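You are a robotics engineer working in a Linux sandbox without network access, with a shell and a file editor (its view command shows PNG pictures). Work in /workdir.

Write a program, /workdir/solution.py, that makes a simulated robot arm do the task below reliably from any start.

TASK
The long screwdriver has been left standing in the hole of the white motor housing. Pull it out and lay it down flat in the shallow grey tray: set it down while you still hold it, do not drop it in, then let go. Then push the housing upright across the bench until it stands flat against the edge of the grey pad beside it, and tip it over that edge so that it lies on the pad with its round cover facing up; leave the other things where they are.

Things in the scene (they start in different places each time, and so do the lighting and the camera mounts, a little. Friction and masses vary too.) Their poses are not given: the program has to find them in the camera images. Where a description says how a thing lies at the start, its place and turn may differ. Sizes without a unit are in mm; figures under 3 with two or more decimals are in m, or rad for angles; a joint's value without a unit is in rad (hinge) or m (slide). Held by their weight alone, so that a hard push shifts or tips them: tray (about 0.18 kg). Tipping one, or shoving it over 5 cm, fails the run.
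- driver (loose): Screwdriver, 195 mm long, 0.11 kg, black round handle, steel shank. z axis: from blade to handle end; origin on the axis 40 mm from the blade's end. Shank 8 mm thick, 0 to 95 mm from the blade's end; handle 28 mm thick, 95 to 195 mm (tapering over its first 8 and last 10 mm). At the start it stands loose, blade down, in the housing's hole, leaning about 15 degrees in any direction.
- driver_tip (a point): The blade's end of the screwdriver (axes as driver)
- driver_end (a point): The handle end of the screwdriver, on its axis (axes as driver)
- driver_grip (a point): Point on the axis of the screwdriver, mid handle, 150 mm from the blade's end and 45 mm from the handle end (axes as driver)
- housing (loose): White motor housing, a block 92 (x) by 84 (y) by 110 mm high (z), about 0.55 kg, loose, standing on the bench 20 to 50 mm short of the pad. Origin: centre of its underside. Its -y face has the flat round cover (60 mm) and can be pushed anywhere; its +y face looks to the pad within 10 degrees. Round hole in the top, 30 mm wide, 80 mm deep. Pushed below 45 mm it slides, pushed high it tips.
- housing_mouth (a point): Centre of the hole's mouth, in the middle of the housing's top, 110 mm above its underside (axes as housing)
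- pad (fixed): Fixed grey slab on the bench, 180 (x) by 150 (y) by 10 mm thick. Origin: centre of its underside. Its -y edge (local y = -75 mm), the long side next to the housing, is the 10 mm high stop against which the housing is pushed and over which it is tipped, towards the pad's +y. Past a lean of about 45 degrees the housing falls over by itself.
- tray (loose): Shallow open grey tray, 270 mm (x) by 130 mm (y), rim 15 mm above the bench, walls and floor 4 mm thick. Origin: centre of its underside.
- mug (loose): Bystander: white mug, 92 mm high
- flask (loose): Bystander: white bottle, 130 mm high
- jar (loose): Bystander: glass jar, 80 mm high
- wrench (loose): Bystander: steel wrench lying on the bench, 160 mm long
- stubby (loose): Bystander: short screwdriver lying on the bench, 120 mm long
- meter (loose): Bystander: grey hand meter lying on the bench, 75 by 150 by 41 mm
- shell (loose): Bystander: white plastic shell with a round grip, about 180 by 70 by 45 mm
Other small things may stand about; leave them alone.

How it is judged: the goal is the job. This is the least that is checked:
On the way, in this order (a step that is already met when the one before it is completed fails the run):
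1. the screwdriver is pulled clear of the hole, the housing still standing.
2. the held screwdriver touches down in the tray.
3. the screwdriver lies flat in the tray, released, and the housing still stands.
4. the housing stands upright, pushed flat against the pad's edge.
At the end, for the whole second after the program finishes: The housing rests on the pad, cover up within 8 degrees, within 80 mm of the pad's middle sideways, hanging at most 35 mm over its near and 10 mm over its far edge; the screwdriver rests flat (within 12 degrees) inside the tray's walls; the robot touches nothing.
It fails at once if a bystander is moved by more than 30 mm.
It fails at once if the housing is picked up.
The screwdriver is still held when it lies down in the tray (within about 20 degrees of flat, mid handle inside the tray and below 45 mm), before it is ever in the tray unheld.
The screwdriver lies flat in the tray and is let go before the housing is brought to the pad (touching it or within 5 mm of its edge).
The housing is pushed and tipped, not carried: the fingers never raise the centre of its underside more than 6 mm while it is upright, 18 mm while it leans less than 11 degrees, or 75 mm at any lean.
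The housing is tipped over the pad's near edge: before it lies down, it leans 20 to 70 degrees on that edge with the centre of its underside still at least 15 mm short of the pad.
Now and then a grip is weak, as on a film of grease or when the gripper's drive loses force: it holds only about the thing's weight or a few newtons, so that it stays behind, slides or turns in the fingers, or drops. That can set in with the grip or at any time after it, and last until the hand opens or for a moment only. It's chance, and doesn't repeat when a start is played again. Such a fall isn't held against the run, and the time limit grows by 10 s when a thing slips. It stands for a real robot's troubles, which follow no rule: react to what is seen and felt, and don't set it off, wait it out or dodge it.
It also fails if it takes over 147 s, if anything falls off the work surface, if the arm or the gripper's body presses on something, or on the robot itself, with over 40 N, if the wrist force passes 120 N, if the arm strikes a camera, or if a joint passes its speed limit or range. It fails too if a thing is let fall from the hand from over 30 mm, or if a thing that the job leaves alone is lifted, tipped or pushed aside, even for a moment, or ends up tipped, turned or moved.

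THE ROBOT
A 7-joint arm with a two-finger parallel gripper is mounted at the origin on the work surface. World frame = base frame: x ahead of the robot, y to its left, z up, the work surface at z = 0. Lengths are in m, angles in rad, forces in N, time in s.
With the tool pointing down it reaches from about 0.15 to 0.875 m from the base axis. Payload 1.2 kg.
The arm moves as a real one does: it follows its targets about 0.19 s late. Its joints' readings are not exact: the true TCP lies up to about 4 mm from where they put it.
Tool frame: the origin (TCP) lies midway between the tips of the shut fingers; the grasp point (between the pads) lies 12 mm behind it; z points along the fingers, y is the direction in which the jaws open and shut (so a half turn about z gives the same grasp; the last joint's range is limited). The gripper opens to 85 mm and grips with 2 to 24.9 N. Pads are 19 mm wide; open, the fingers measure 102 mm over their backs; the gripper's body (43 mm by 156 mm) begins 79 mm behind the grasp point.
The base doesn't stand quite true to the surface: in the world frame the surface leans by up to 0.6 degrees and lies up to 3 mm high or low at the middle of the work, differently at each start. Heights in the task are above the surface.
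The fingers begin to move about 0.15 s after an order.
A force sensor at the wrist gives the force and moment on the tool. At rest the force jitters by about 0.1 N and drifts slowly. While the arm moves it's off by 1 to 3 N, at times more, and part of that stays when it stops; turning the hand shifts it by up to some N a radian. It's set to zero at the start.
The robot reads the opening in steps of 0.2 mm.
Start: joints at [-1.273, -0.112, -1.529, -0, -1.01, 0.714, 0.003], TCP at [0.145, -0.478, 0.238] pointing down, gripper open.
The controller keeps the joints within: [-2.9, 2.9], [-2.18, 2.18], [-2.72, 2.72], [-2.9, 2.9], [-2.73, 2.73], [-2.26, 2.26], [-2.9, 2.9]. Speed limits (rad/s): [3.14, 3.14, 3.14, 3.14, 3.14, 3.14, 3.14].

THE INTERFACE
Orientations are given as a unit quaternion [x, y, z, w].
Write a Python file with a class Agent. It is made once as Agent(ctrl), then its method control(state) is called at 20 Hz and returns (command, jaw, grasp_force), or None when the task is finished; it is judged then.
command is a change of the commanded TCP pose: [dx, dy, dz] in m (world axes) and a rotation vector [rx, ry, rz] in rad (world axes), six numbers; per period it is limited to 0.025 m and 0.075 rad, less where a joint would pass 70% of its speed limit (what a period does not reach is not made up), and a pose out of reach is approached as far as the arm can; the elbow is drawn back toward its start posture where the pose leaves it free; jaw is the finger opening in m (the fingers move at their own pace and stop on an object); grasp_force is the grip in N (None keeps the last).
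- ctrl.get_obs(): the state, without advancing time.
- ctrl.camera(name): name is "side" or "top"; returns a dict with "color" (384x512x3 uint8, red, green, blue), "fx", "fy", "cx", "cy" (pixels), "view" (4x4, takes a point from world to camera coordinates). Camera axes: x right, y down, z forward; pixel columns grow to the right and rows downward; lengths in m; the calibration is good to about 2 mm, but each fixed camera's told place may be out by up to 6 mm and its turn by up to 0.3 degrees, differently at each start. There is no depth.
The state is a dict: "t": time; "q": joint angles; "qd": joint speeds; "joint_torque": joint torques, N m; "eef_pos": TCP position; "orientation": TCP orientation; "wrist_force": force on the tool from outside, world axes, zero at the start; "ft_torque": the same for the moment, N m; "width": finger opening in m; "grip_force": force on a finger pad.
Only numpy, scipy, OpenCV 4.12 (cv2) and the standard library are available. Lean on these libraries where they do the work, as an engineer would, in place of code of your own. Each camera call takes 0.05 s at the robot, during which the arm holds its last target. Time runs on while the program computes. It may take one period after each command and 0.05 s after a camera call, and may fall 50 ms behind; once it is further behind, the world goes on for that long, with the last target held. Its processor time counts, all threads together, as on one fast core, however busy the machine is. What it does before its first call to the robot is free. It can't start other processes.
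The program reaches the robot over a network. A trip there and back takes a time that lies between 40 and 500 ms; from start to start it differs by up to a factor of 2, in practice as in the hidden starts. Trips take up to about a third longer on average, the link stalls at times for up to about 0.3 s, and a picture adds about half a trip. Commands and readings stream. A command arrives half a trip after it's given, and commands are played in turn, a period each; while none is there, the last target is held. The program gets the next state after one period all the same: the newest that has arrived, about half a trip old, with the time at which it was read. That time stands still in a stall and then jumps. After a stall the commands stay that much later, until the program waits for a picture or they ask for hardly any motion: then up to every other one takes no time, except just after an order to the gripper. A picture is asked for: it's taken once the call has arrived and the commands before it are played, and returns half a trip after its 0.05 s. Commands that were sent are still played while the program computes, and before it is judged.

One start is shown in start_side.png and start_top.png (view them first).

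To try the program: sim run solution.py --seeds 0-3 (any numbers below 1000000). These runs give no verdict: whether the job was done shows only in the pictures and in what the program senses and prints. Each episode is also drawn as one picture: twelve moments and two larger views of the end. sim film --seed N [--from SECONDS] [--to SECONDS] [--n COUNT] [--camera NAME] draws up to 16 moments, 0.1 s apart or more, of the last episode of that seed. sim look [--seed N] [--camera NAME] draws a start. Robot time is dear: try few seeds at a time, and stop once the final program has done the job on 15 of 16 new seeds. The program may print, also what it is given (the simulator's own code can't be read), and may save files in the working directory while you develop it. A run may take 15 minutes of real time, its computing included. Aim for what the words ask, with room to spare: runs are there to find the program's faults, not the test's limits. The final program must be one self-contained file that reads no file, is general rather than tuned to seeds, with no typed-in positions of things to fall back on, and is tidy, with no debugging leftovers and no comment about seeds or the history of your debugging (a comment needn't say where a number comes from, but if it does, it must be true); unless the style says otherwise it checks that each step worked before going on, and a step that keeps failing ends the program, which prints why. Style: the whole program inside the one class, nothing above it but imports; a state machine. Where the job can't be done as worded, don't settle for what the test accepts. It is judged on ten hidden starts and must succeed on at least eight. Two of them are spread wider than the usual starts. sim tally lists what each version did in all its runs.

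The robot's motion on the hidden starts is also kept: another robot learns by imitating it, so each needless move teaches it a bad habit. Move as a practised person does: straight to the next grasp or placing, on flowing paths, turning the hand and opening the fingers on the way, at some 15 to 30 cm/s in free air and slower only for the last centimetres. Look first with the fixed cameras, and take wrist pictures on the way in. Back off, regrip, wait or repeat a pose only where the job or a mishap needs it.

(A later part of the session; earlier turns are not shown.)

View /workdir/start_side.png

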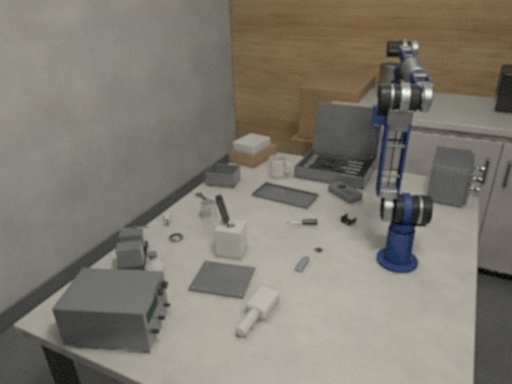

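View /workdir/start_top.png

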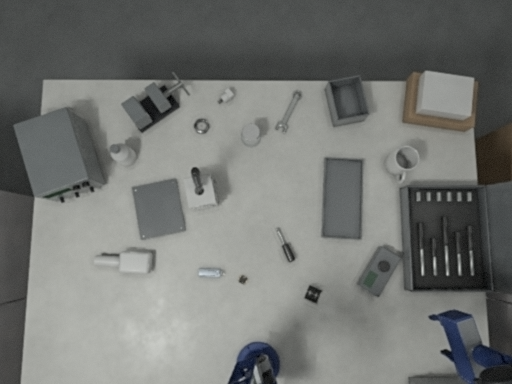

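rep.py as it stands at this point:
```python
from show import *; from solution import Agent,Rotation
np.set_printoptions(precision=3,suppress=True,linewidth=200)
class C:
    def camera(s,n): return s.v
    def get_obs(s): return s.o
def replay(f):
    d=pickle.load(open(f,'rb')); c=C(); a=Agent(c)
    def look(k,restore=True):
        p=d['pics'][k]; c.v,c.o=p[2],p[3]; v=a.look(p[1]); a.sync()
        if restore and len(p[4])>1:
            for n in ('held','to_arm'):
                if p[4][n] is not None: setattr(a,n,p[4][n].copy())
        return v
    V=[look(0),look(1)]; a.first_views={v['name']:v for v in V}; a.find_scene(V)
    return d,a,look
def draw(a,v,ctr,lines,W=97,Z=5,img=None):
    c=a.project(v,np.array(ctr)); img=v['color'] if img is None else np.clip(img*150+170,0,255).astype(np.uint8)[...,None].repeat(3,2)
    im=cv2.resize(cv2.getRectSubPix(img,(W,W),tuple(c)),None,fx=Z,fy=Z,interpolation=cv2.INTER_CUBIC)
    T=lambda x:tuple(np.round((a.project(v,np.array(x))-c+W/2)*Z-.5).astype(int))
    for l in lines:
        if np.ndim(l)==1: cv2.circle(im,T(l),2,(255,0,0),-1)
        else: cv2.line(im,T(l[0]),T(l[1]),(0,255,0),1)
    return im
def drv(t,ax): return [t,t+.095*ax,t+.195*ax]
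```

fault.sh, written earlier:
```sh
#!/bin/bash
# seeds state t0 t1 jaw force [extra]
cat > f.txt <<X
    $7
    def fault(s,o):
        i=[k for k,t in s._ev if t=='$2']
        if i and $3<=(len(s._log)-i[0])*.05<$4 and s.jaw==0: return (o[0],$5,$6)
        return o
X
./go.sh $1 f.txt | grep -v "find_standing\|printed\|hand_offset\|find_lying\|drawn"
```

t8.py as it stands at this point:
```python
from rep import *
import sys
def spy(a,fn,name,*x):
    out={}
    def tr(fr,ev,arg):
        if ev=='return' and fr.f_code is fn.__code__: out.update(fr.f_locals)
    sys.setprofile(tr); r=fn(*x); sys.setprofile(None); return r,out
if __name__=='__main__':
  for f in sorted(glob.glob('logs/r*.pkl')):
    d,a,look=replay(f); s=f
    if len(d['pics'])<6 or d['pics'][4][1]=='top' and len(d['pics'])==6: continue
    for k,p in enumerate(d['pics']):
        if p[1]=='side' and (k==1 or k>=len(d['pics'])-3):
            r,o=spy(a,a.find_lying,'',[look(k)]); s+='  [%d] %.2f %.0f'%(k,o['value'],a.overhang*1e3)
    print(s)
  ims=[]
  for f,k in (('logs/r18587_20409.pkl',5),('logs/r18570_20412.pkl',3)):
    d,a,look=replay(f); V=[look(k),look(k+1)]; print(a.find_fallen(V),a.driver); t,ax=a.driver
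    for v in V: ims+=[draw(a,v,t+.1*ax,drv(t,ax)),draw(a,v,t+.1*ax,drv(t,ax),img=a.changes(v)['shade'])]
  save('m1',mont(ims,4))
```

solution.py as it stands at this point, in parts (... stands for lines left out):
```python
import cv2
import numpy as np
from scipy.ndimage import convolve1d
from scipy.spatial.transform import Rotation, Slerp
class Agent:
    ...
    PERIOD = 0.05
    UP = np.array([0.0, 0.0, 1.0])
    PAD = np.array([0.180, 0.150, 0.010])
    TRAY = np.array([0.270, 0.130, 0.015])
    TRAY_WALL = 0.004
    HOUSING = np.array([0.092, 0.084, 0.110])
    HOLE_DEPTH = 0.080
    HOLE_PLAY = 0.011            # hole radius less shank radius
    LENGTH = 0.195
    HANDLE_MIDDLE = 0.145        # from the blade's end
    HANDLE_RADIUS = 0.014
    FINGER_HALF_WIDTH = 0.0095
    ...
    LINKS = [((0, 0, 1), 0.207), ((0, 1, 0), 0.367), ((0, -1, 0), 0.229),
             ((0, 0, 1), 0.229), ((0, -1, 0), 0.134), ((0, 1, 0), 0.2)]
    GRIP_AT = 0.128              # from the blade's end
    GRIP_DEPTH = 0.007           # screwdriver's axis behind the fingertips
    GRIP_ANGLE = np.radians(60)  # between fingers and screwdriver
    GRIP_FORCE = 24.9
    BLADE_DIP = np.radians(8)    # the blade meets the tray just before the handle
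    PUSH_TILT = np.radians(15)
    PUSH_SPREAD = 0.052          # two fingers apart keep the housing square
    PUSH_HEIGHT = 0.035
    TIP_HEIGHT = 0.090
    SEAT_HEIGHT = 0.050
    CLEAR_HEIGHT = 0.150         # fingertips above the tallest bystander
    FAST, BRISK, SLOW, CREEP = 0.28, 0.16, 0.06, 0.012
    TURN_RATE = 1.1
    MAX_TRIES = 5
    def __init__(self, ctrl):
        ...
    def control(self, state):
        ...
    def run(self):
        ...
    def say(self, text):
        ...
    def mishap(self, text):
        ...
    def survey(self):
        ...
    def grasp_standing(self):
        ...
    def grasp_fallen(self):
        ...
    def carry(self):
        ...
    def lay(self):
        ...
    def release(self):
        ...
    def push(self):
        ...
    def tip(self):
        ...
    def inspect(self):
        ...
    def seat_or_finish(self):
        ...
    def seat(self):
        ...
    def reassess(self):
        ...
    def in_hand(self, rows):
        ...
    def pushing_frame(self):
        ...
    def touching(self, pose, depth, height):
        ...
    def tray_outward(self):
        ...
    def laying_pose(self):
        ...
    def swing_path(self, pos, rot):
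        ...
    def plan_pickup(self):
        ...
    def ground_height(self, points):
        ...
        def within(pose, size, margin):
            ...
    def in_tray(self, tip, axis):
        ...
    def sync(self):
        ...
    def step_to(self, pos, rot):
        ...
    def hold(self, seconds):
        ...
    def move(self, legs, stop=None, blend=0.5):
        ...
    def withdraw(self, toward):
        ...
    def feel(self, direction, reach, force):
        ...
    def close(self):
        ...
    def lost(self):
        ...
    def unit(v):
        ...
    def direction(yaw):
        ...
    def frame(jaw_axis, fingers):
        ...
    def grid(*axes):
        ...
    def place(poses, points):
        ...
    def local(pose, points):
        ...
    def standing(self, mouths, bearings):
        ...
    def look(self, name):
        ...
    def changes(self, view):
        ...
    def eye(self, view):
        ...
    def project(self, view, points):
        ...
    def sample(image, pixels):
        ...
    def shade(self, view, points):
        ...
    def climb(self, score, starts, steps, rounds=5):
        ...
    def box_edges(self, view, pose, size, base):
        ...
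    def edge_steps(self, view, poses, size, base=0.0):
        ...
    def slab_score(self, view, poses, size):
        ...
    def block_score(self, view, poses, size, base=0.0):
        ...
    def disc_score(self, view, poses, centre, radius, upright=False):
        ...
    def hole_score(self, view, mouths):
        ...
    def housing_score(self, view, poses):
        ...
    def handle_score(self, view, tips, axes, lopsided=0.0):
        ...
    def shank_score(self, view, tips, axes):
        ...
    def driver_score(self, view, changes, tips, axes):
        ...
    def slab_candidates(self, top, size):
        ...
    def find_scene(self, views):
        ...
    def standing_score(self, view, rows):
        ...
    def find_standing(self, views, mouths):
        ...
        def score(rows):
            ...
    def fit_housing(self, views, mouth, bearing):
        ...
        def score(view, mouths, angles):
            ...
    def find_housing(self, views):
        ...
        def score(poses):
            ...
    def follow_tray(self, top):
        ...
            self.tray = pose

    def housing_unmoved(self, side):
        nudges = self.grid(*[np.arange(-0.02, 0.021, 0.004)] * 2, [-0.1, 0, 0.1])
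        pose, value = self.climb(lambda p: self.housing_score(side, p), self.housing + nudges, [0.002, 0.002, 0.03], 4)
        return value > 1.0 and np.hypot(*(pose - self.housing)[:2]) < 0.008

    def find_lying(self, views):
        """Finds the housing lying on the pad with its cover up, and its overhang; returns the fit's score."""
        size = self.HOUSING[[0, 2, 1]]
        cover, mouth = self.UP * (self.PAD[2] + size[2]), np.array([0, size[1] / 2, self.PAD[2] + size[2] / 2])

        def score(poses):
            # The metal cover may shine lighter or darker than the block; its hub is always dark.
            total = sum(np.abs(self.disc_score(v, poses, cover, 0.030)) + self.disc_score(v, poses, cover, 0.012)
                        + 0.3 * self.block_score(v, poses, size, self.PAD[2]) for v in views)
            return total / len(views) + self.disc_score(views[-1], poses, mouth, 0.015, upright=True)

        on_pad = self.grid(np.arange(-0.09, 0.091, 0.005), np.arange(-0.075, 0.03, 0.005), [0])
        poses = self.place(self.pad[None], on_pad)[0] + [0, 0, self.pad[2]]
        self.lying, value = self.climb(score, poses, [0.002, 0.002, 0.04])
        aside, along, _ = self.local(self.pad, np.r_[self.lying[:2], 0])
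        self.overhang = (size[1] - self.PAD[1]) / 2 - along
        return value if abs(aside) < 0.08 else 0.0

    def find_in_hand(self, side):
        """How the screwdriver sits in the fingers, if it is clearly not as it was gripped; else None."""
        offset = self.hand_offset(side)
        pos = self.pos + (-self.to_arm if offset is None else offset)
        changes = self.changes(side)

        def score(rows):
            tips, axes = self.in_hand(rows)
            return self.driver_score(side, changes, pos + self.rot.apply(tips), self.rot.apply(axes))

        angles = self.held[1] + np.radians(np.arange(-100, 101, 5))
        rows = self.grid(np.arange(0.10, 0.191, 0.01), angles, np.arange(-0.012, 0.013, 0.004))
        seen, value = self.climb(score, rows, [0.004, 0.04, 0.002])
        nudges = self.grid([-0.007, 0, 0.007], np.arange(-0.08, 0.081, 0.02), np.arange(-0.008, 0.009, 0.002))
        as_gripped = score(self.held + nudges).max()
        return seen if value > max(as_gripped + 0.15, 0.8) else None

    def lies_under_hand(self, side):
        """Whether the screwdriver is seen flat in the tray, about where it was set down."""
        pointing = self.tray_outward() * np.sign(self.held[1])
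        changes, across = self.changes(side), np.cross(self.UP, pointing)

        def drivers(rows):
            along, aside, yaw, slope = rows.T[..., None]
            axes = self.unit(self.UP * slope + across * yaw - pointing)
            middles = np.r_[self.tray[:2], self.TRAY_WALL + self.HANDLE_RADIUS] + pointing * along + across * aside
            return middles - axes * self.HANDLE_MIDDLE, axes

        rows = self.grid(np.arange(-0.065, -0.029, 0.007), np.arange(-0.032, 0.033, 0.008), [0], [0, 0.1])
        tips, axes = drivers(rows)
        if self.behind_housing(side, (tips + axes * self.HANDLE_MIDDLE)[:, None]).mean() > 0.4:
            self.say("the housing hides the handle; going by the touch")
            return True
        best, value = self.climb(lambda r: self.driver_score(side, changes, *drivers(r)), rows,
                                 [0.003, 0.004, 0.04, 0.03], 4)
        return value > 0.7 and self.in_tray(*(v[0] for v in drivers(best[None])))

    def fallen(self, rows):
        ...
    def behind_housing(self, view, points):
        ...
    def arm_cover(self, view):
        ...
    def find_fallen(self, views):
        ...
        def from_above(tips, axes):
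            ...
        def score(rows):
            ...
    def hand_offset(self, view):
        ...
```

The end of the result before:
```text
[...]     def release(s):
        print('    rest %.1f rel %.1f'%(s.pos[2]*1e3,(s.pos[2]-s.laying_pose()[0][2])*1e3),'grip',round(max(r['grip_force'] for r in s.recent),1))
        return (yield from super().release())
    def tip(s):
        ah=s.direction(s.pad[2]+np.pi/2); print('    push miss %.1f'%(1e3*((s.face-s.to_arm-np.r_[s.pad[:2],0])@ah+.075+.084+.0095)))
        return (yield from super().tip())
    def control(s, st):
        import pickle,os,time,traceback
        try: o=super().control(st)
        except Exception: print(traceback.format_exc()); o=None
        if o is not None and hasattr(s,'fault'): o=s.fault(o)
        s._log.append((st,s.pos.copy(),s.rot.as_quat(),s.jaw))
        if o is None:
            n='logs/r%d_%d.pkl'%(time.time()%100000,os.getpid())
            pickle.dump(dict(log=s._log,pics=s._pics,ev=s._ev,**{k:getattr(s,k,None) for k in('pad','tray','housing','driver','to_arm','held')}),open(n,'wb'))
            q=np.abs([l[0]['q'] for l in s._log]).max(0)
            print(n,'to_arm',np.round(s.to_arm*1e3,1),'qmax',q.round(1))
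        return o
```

```bash
cd /workdir && sed -n 678,727p solution.py; cat show.py fault.sh; sim tally | tail -20
```

```text
        rows = np.c_[np.repeat(mouths, 16, 0), np.tile(np.arange(16) * np.pi / 8, len(mouths))]
        fits = [self.climb(score, rows[i, None], [0.002, 0.002, 0.12], 4) for i in np.argsort(-score(rows))[:4]]
        best, value = max(fits, key=lambda fit: fit[1])
        return best[:2], best[2], value

    def fit_housing(self, views, mouth, bearing):
        """Fits housing and screwdriver together, bringing the side view into line with the top."""
        def score(view, mouths, angles):
            count = max(len(mouths), len(angles))
            rows = np.c_[np.broadcast_to(mouths, (count, 2)), np.broadcast_to(angles, (count, 2))]
            return self.standing_score(view, rows) + self.housing_score(view, rows[:, :3])

        rows = self.grid(*[np.arange(-0.006, 0.007, 0.003)] * 2, np.arange(-0.3, 0.31, 0.05)) + [*mouth, self.pad[2]]
        angles = np.array([rows[sum(self.block_score(v, rows, self.HOUSING) for v in views).argmax(), 2], bearing])
        for _ in range(2):
            mouth, seen = (self.climb(lambda m: score(v, m, angles[None]), mouth[None], 0.0015)[0] for v in views)
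            self.shift["side"][:2] += mouth - seen
            angles, _ = self.climb(lambda a: sum(score(v, mouth[None], a) for v in views), angles[None], [0.03, 0.06])
        self.housing = np.r_[mouth, angles[0]]
        self.driver = tuple(v[0] for v in self.standing(mouth[None], angles[1:]))

    def find_housing(self, views):
        """Finds the standing housing again, near where it was."""
        def score(poses):
            return sum(self.housing_score(v, poses) for v in views)

        ticks = np.arange(-0.06, 0.061, 0.004)
        mouths = self.housing[:2] + self.grid(ticks, ticks)
        mouths = mouths[np.argsort(-sum(self.hole_score(v, mouths) for v in views))[:25]]
        yaws = self.housing[2] + np.arange(-0.35, 0.36, 0.07)
        poses = np.c_[np.repeat(mouths, len(yaws), 0), np.tile(yaws, len(mouths))]
        pose, value = self.climb(score, poses, [0.002, 0.002, 0.03])
        if value < 2.8:
            return False
        self.housing = pose
        return True

    def follow_tray(self, top):
        """Updates the tray's pose if it clearly fits better a little way off."""
        nudges = self.grid(*[np.arange(-0.04, 0.041, 0.005)] * 2, [-0.1, 0, 0.1])
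        pose, value = self.climb(lambda p: self.slab_score(top, p, self.TRAY), self.tray + nudges,
                                 [0.003, 0.003, 0.03])
        if value > max(self.slab_score(top, self.tray[None], self.TRAY)[0] + 0.1, 0.45):
            self.tray = pose

    def housing_unmoved(self, side):
        nudges = self.grid(*[np.arange(-0.02, 0.021, 0.004)] * 2, [-0.1, 0, 0.1])
        pose, value = self.climb(lambda p: self.housing_score(side, p), self.housing + nudges, [0.002, 0.002, 0.03], 4)
        return value > 1.0 and np.hypot(*(pose - self.housing)[:2]) < 0.008

from util import *; import sys
from scipy.spatial.transform import Rotation as R
def crop(v,P,W=121,Z=4):
    x=v['view']@np.r_[P,1]; u=(v['fx']*x[0]/x[2]+v['cx'],v['fy']*x[1]/x[2]+v['cy'])
    return cv2.resize(cv2.getRectSubPix(v['color'],(W,W),u),None,fx=Z,fy=Z,interpolation=cv2.INTER_CUBIC)
def trace(f,t0,t1,n=2):
    np.set_printoptions(precision=2,suppress=True,linewidth=200)
    d=pickle.load(open(f,'rb')); ev=dict(d['ev'])
    for i,(st,p,r,j) in enumerate(d['log']):
        if i in ev: print('--',ev[i])
        if t0<=st['t']<=t1 and i%n==0: print('%.2f'%st['t'],np.round(p*1e3,1),np.round(st['eef_pos']*1e3,1),st['wrist_force'].round(1),st['ft_torque'].round(2),'%.1f %.1f'%(st['width']*1e3,st['grip_force']))
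if __name__=='__main__':
    ims=[]
    for f in sys.argv[1:]:
        d=pickle.load(open(f,'rb'))
        for p in d['pics'][2:]: ims.append(crop(p[2],p[3]['eef_pos'],97))
    save('m1',mont(ims,5))
#!/bin/bash
# seeds state t0 t1 jaw force [extra]
cat > f.txt <<X
    $7
    def fault(s,o):
        i=[k for k,t in s._ev if t=='$2']
        if i and $3<=(len(s._log)-i[0])*.05<$4 and s.jaw==0: return (o[0],$5,$6)
        return o
X
./go.sh $1 f.txt | grep -v "find_standing\|printed\|hand_offset\|drawn"
versions 1-9: 40 runs
version 10, trial.py: 1 runs, on seeds 9; peak wrist force 14 N, highest fall 0 mm, largest shift of a thing to be left alone 0 mm
version 11, trial.py: 1 runs, on seeds 10; peak wrist force 14 N, highest fall 1 mm, largest shift of a thing to be left alone 0 mm
version 12, trial.py: 2 runs, on seeds 11-12; peak wrist force 27 N, highest fall 129 mm, largest shift of a thing to be left alone 11 mm
version 13, trial.py: 1 runs, on seeds 13; peak wrist force 17 N, highest fall 1 mm, largest shift of a thing to be left alone 0 mm
version 14, trial.py: 2 runs, on seeds 14-15; peak wrist force 20 N, highest fall 120 mm, largest shift of a thing to be left alone 0 mm
version 15, trial.py: 1 runs, on seeds 16; peak wrist force 25 N, highest fall 83 mm, largest shift of a thing to be left alone 0 mm
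version 16, trial.py: 1 runs, on seeds 17; peak wrist force 10 N, highest fall 1 mm, largest shift of a thing to be left alone 0 mm
version 17, trial.py: 1 runs, on seeds 18; peak wrist force 17 N, highest fall 132 mm, largest shift of a thing to be left alone 6 mm
version 18, trial.py: 2 runs, on seeds 16,19; peak wrist force 29 N, highest fall 108 mm, largest shift of a thing to be left alone 0 mm
version 19, trial.py: 2 runs, on seeds 20-21; peak wrist force 15 N, highest fall 54 mm, largest shift of a thing to be left alone 0 mm
version 20, solution.py as it stands: 16 runs, on seeds 100-115; peak wrist force 16 N, highest fall 2 mm, largest shift of a thing to be left alone 0 mm
version 21, trial.py: 2 runs, on seeds 114-115; peak wrist force 14 N, highest fall 1 mm, largest shift of a thing to be left alone 0 mm
```

```bash
cd /workdir && python3 - <<'E'
s=open('solution.py').read()
s=s.replace("return seen if value > max(as_gripped + 0.15, 0.8) else None","return seen if value > max(as_gripped + 0.3, 1.0) else None")
old=s[s.index("    def housing_unmoved"):s.index("    def find_lying")]
new='''    def housing_unmoved(self, side):
        """Whether the housing is seen where it stood, and not clearly better a little way off."""
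        def best(reach):
            nudges = self.grid(*[np.arange(-reach, reach + 0.001, 0.002)] * 2, [-0.05, 0, 0.05])
            return self.housing_score(side, self.housing + nudges).max()

        return best(0.006) > max(best(0.020) - 0.3, 1.0)

'''
s=s.replace(old,new)
s=s.replace("np.arange(-0.065, -0.029, 0.007), np.arange(-0.032, 0.033, 0.008), [0], [0, 0.1])","np.arange(-0.089, -0.004, 0.007), np.arange(-0.032, 0.033, 0.008), [0], [0, 0.1])")
open('solution.py','w').write(s)
E
cat > t9.py <<'E'
from rep import *; import glob,os,time,io,contextlib
for f in sorted(glob.glob('logs/r*.pkl'),key=os.path.getmtime)[-45:]:
    try:
        d,a,look=replay(f)
    except Exception as e: print(f,'x'); continue
    ev=[(i,t) for i,t in d['ev'] if ' ' not in t]
    for k,p in enumerate(d['pics']):
        st=[t for i,t in ev if i<=p[0]]
        nx=[t for i,t in ev if i<p[0]]
        if nx and nx[-1]=='release' and p[1]=='side':
            v=look(k)
            for n in ('housing','tray'): 
                if p[4].get(n) is not None: setattr(a,n,p[4][n].copy())
            def best(reach,off=0):
                nudges=a.grid(*[np.arange(-reach,reach+.001,.002)]*2,[-.05,0,.05]); return a.housing_score(v,a.housing+off+nudges).max()
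            res={}
            def tr(fr,e,arg):
                if e=='return' and fr.f_code is Agent.lies_under_hand.__code__: res.update({k:fr.f_locals.get(k) for k in('value','best')})
            sys.setprofile(tr); r=a.lies_under_hand(v); sys.setprofile(None)
            t=time.process_time(); u=a.housing_unmoved(v); t=time.process_time()-t
            print(f,'%.2f %.2f | off %.2f %.2f'%(best(.006),best(.02),best(.006,np.array([0,.016,0])),best(.006,np.array([.016,0,0]))),u,'%.3f'%t,r,res)
E
python3 t9.py
```

```text
logs/r17744_8133.pkl 2.20 2.20 | off 1.64 1.44 True 0.024 True {'value': np.float64(1.706569722545336), 'best': array([-0.079, -0.008,  0.   ,  0.1  ])}
logs/r17745_8137.pkl 2.59 2.59 | off 1.92 1.54 True 0.022 True {'value': np.float64(1.1565530658589944), 'best': array([-0.048,  0.015, -0.101, -0.045])}
logs/r17746_8136.pkl 1.28 1.28 | off 1.24 0.83 True 0.023 True {'value': np.float64(1.0867623494990064), 'best': array([-0.052,  0.001, -0.048,  0.064])}
logs/r17809_8132.pkl 2.05 2.05 | off 1.58 1.47 True 0.023 True {'value': np.float64(1.2005835614570626), 'best': array([-0.047,  0.007, -0.033, -0.015])}
logs/r18263_14868.pkl 2.21 2.21 | off 1.71 1.62 True 0.027 True {'value': np.float64(1.4384930631888717), 'best': array([-0.054,  0.019, -0.042, -0.041])}
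logs/r18265_14873.pkl 2.42 2.42 | off 1.91 1.71 True 0.027 True {'value': np.float64(1.2931341133250411), 'best': array([-0.051,  0.008, -0.061, -0.066])}
logs/r18266_14872.pkl 2.05 2.05 | off 1.57 1.48 True 0.027 True {'value': np.float64(1.4979616536674345), 'best': array([-0.051,  0.007, -0.101, -0.076])}
logs/r18269_14870.pkl 2.14 2.14 | off 1.78 1.71 True 0.029 True {'value': np.float64(1.0692756269188548), 'best': array([-0.054,  0.016, -0.074, -0.051])}
logs/r18409_18428.pkl 2.26 2.26 | off 1.57 1.00 True 0.017 True {'value': np.float64(1.1466968967037183), 'best': array([-0.047,  0.001,  0.006,  0.1  ])}
logs/r18475_19576.pkl 1.94 1.94 | off 1.56 1.49 True 0.016 True {'value': np.float64(1.2604269985481245), 'best': array([-0.047,  0.023, -0.04 , -0.024])}
logs/r18570_20412.pkl 2.67 2.67 | off 1.81 2.14 True 0.016 True {'value': np.float64(1.7578770240396788), 'best': array([-0.047,  0.002, -0.014, -0.017])}
logs/r18587_20409.pkl 1.99 1.99 | off 1.64 1.51 True 0.023 True {'value': np.float64(1.0644635146248564), 'best': array([-0.065,  0.016, -0.026, -0.019])}
logs/r18667_22771.pkl 2.09 2.09 | off 1.65 1.22 True 0.019 True {'value': np.float64(1.5815944422362027), 'best': array([-0.074, -0.003, -0.101, -0.031])}
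logs/r18901_23694.pkl 2.39 2.39 | off 2.19 2.15 True 0.018 True {'value': np.float64(1.9172077208112304), 'best': array([-0.045, -0.015, -0.068, -0.055])}
logs/r18916_23696.pkl 2.86 2.86 | off 2.11 2.46 True 0.023 True {'value': np.float64(2.0996444401436274), 'best': array([-0.047, -0.017, -0.082,  0.031])}
logs/r18986_25895.pkl 2.77 2.77 | off 2.35 1.78 True 0.018 True {'value': np.float64(1.9876235846490955), 'best': array([-0.071,  0.008,  0.04 ,  0.03 ])}
logs/r19059_26729.pkl 1.70 1.70 | off 1.22 1.14 True 0.016 True {'value': np.float64(1.2119839620194468), 'best': array([-0.054,  0.002, -0.06 ,  0.   ])}
logs/r19152_27563.pkl 2.24 2.24 | off 1.87 1.84 True 0.017 True {'value': np.float64(1.6852769235267744), 'best': array([-0.048,  0.008,  0.042,  0.04 ])}
logs/r19325_28782.pkl 2.67 2.67 | off 2.22 2.08 True 0.016 True {'value': np.float64(2.3185200314435557), 'best': array([-0.044,  0.008, -0.101,  0.039])}
logs/r19328_28783.pkl 2.35 2.35 | off 1.72 1.91 True 0.015 True {'value': np.float64(1.6457388400126813), 'best': array([-0.049,  0.01 ,  0.054, -0.076])}
logs/r19407_30902.pkl 2.53 2.53 | off 2.37 1.48 True 0.017 True {'value': np.float64(1.6692633482988626), 'best': array([-0.049,  0.015, -0.082, -0.055])}
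logs/r19413_30904.pkl 2.26 2.26 | off 1.55 1.61 True 0.016 True {'value': np.float64(1.5939907340617314), 'best': array([-0.043,  0.008, -0.101,  0.045])}
logs/r19868_17177.pkl 2.25 2.25 | off 2.02 1.68 True 0.016 True {'value': np.float64(1.2161656546822461), 'best': array([-0.042,  0.011, -0.021,  0.039])}
logs/r19881_17178.pkl 1.66 1.71 | off 1.44 1.47 True 0.015 True {'value': np.float64(1.2541581068339123), 'best': array([-0.085, -0.015, -0.101,  0.126])}
```

```bash
cd /workdir && sed -i 's/np.arange(-0.089, -0.004, 0.007)/np.arange(-0.065, -0.029, 0.007)/; s/max(best(0.020) - 0.3, 1.0)/max(best(0.020) - 0.2, 1.0)/' solution.py && sim run solution.py --seeds 200-207
```

```text
seed 200: ran (31.44 s, 0.22 s of it while the program computed)
  peaks (forces smoothed over 0.04 s; joint_speed as a share of its limit): {'wrist_N': 16.29, 'joint_speed': 0.44}
  printed:
      0.00 s  survey
      1.42 s  grasp_standing
      7.92 s  carry
     12.98 s  lay
     15.75 s  release
     16.88 s  push
     22.53 s  tip
     25.57 s  inspect
     26.68 s  seat
     28.87 s  inspect
     29.89 s  done: the housing lies on the pad, cover up, overhanging by 1 mm
seed 201: ran (30.88 s, 0.16 s of it while the program computed)
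  peaks (forces smoothed over 0.04 s; joint_speed as a share of its limit): {'wrist_N': 14.84, 'joint_speed': 0.45}
  printed:
      0.00 s  survey
      1.32 s  grasp_standing
      7.53 s  carry
     12.38 s  lay
     15.67 s  release
     16.82 s  push
     22.07 s  tip
     25.16 s  inspect
     26.15 s  seat
     28.35 s  inspect
     29.33 s  done: the housing lies on the pad, cover up, overhanging by 0 mm
seed 202: ran (30.64 s, 0.28 s of it while the program computed)
  peaks (forces smoothed over 0.04 s; joint_speed as a share of its limit): {'wrist_N': 16.91, 'joint_speed': 0.5}
  printed:
      0.00 s  survey
      1.29 s  grasp_standing
      7.57 s  carry
     12.31 s  lay
     15.61 s  release
     16.68 s  push
     22.03 s  tip
     25.08 s  inspect
     26.02 s  seat
     28.17 s  inspect
     29.10 s  done: the housing lies on the pad, cover up, overhanging by 0 mm
seed 203: ran (30.71 s, 0.17 s of it while the program computed)
  peaks (forces smoothed over 0.04 s; joint_speed as a share of its limit): {'wrist_N': 16.69, 'joint_speed': 0.46}
  printed:
      0.00 s  survey
      1.39 s  grasp_standing
      8.14 s  carry
     12.67 s  lay
     15.22 s  release
     16.36 s  push
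     21.75 s  tip
     24.92 s  inspect
     25.92 s  seat
     28.17 s  inspect
     29.15 s  done: the housing lies on the pad, cover up, overhanging by 0 mm
seed 204: ran (30.49 s, 0.23 s of it while the program computed)
  peaks (forces smoothed over 0.04 s; joint_speed as a share of its limit): {'wrist_N': 17.44, 'joint_speed': 0.52}
  printed:
      0.00 s  survey
      1.40 s  grasp_standing
      7.74 s  carry
     12.32 s  lay
     15.03 s  release
     16.18 s  push
     21.62 s  tip
     24.73 s  inspect
     25.72 s  seat
     27.95 s  inspect
     28.93 s  done: the housing lies on the pad, cover up, overhanging by 2 mm
seed 205: ran (29.83 s, 0.23 s of it while the program computed)
  peaks (forces smoothed over 0.04 s; joint_speed as a share of its limit): {'wrist_N': 13.72, 'joint_speed': 0.49}
  printed:
      0.00 s  survey
      1.24 s  grasp_standing
      7.12 s  carry
     11.96 s  lay
     14.76 s  release
     15.80 s  push
     21.19 s  tip
     24.24 s  inspect
     25.14 s  seat
     27.41 s  inspect
     28.28 s  done: the housing lies on the pad, cover up, overhanging by 0 mm
seed 206: ran (29.77 s, 0.17 s of it while the program computed)
  peaks (forces smoothed over 0.04 s; joint_speed as a share of its limit): {'wrist_N': 12.61, 'joint_speed': 0.5}
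  printed:
      0.00 s  survey
      1.16 s  grasp_standing
      7.22 s  carry
     11.78 s  lay
     14.67 s  release
     15.67 s  push
     21.31 s  tip
     24.37 s  inspect
     25.21 s  seat
     27.40 s  inspect
     28.26 s  done: the housing lies on the pad, cover up, overhanging by 0 mm
seed 207: ran (30.62 s, 0.25 s of it while the program computed)
  peaks (forces smoothed over 0.04 s; joint_speed as a share of its limit): {'wrist_N': 14.11, 'joint_speed': 0.46}
  printed:
      0.00 s  survey
      1.40 s  grasp_standing
      7.42 s  carry
     12.47 s  lay
     14.86 s  release
     15.97 s  push
     21.88 s  tip
     24.93 s  inspect
     25.90 s  seat
     28.08 s  inspect
     29.07 s  done: the housing lies on the pad, cover up, overhanging by 2 mm
seed 200 drawn, picture: /workdir/pics/film_80_200.png
seed 201 drawn, picture: /workdir/pics/film_80_201.png
seed 202 drawn, picture: /workdir/pics/film_80_202.png
seed 203 drawn, picture: /workdir/pics/film_80_203.png
seed 204 drawn, picture: /workdir/pics/film_80_204.png
seed 205 drawn, picture: /workdir/pics/film_80_205.png
seed 206 drawn, picture: /workdir/pics/film_80_206.png
seed 207 drawn, picture: /workdir/pics/film_80_207.png
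8 run
```

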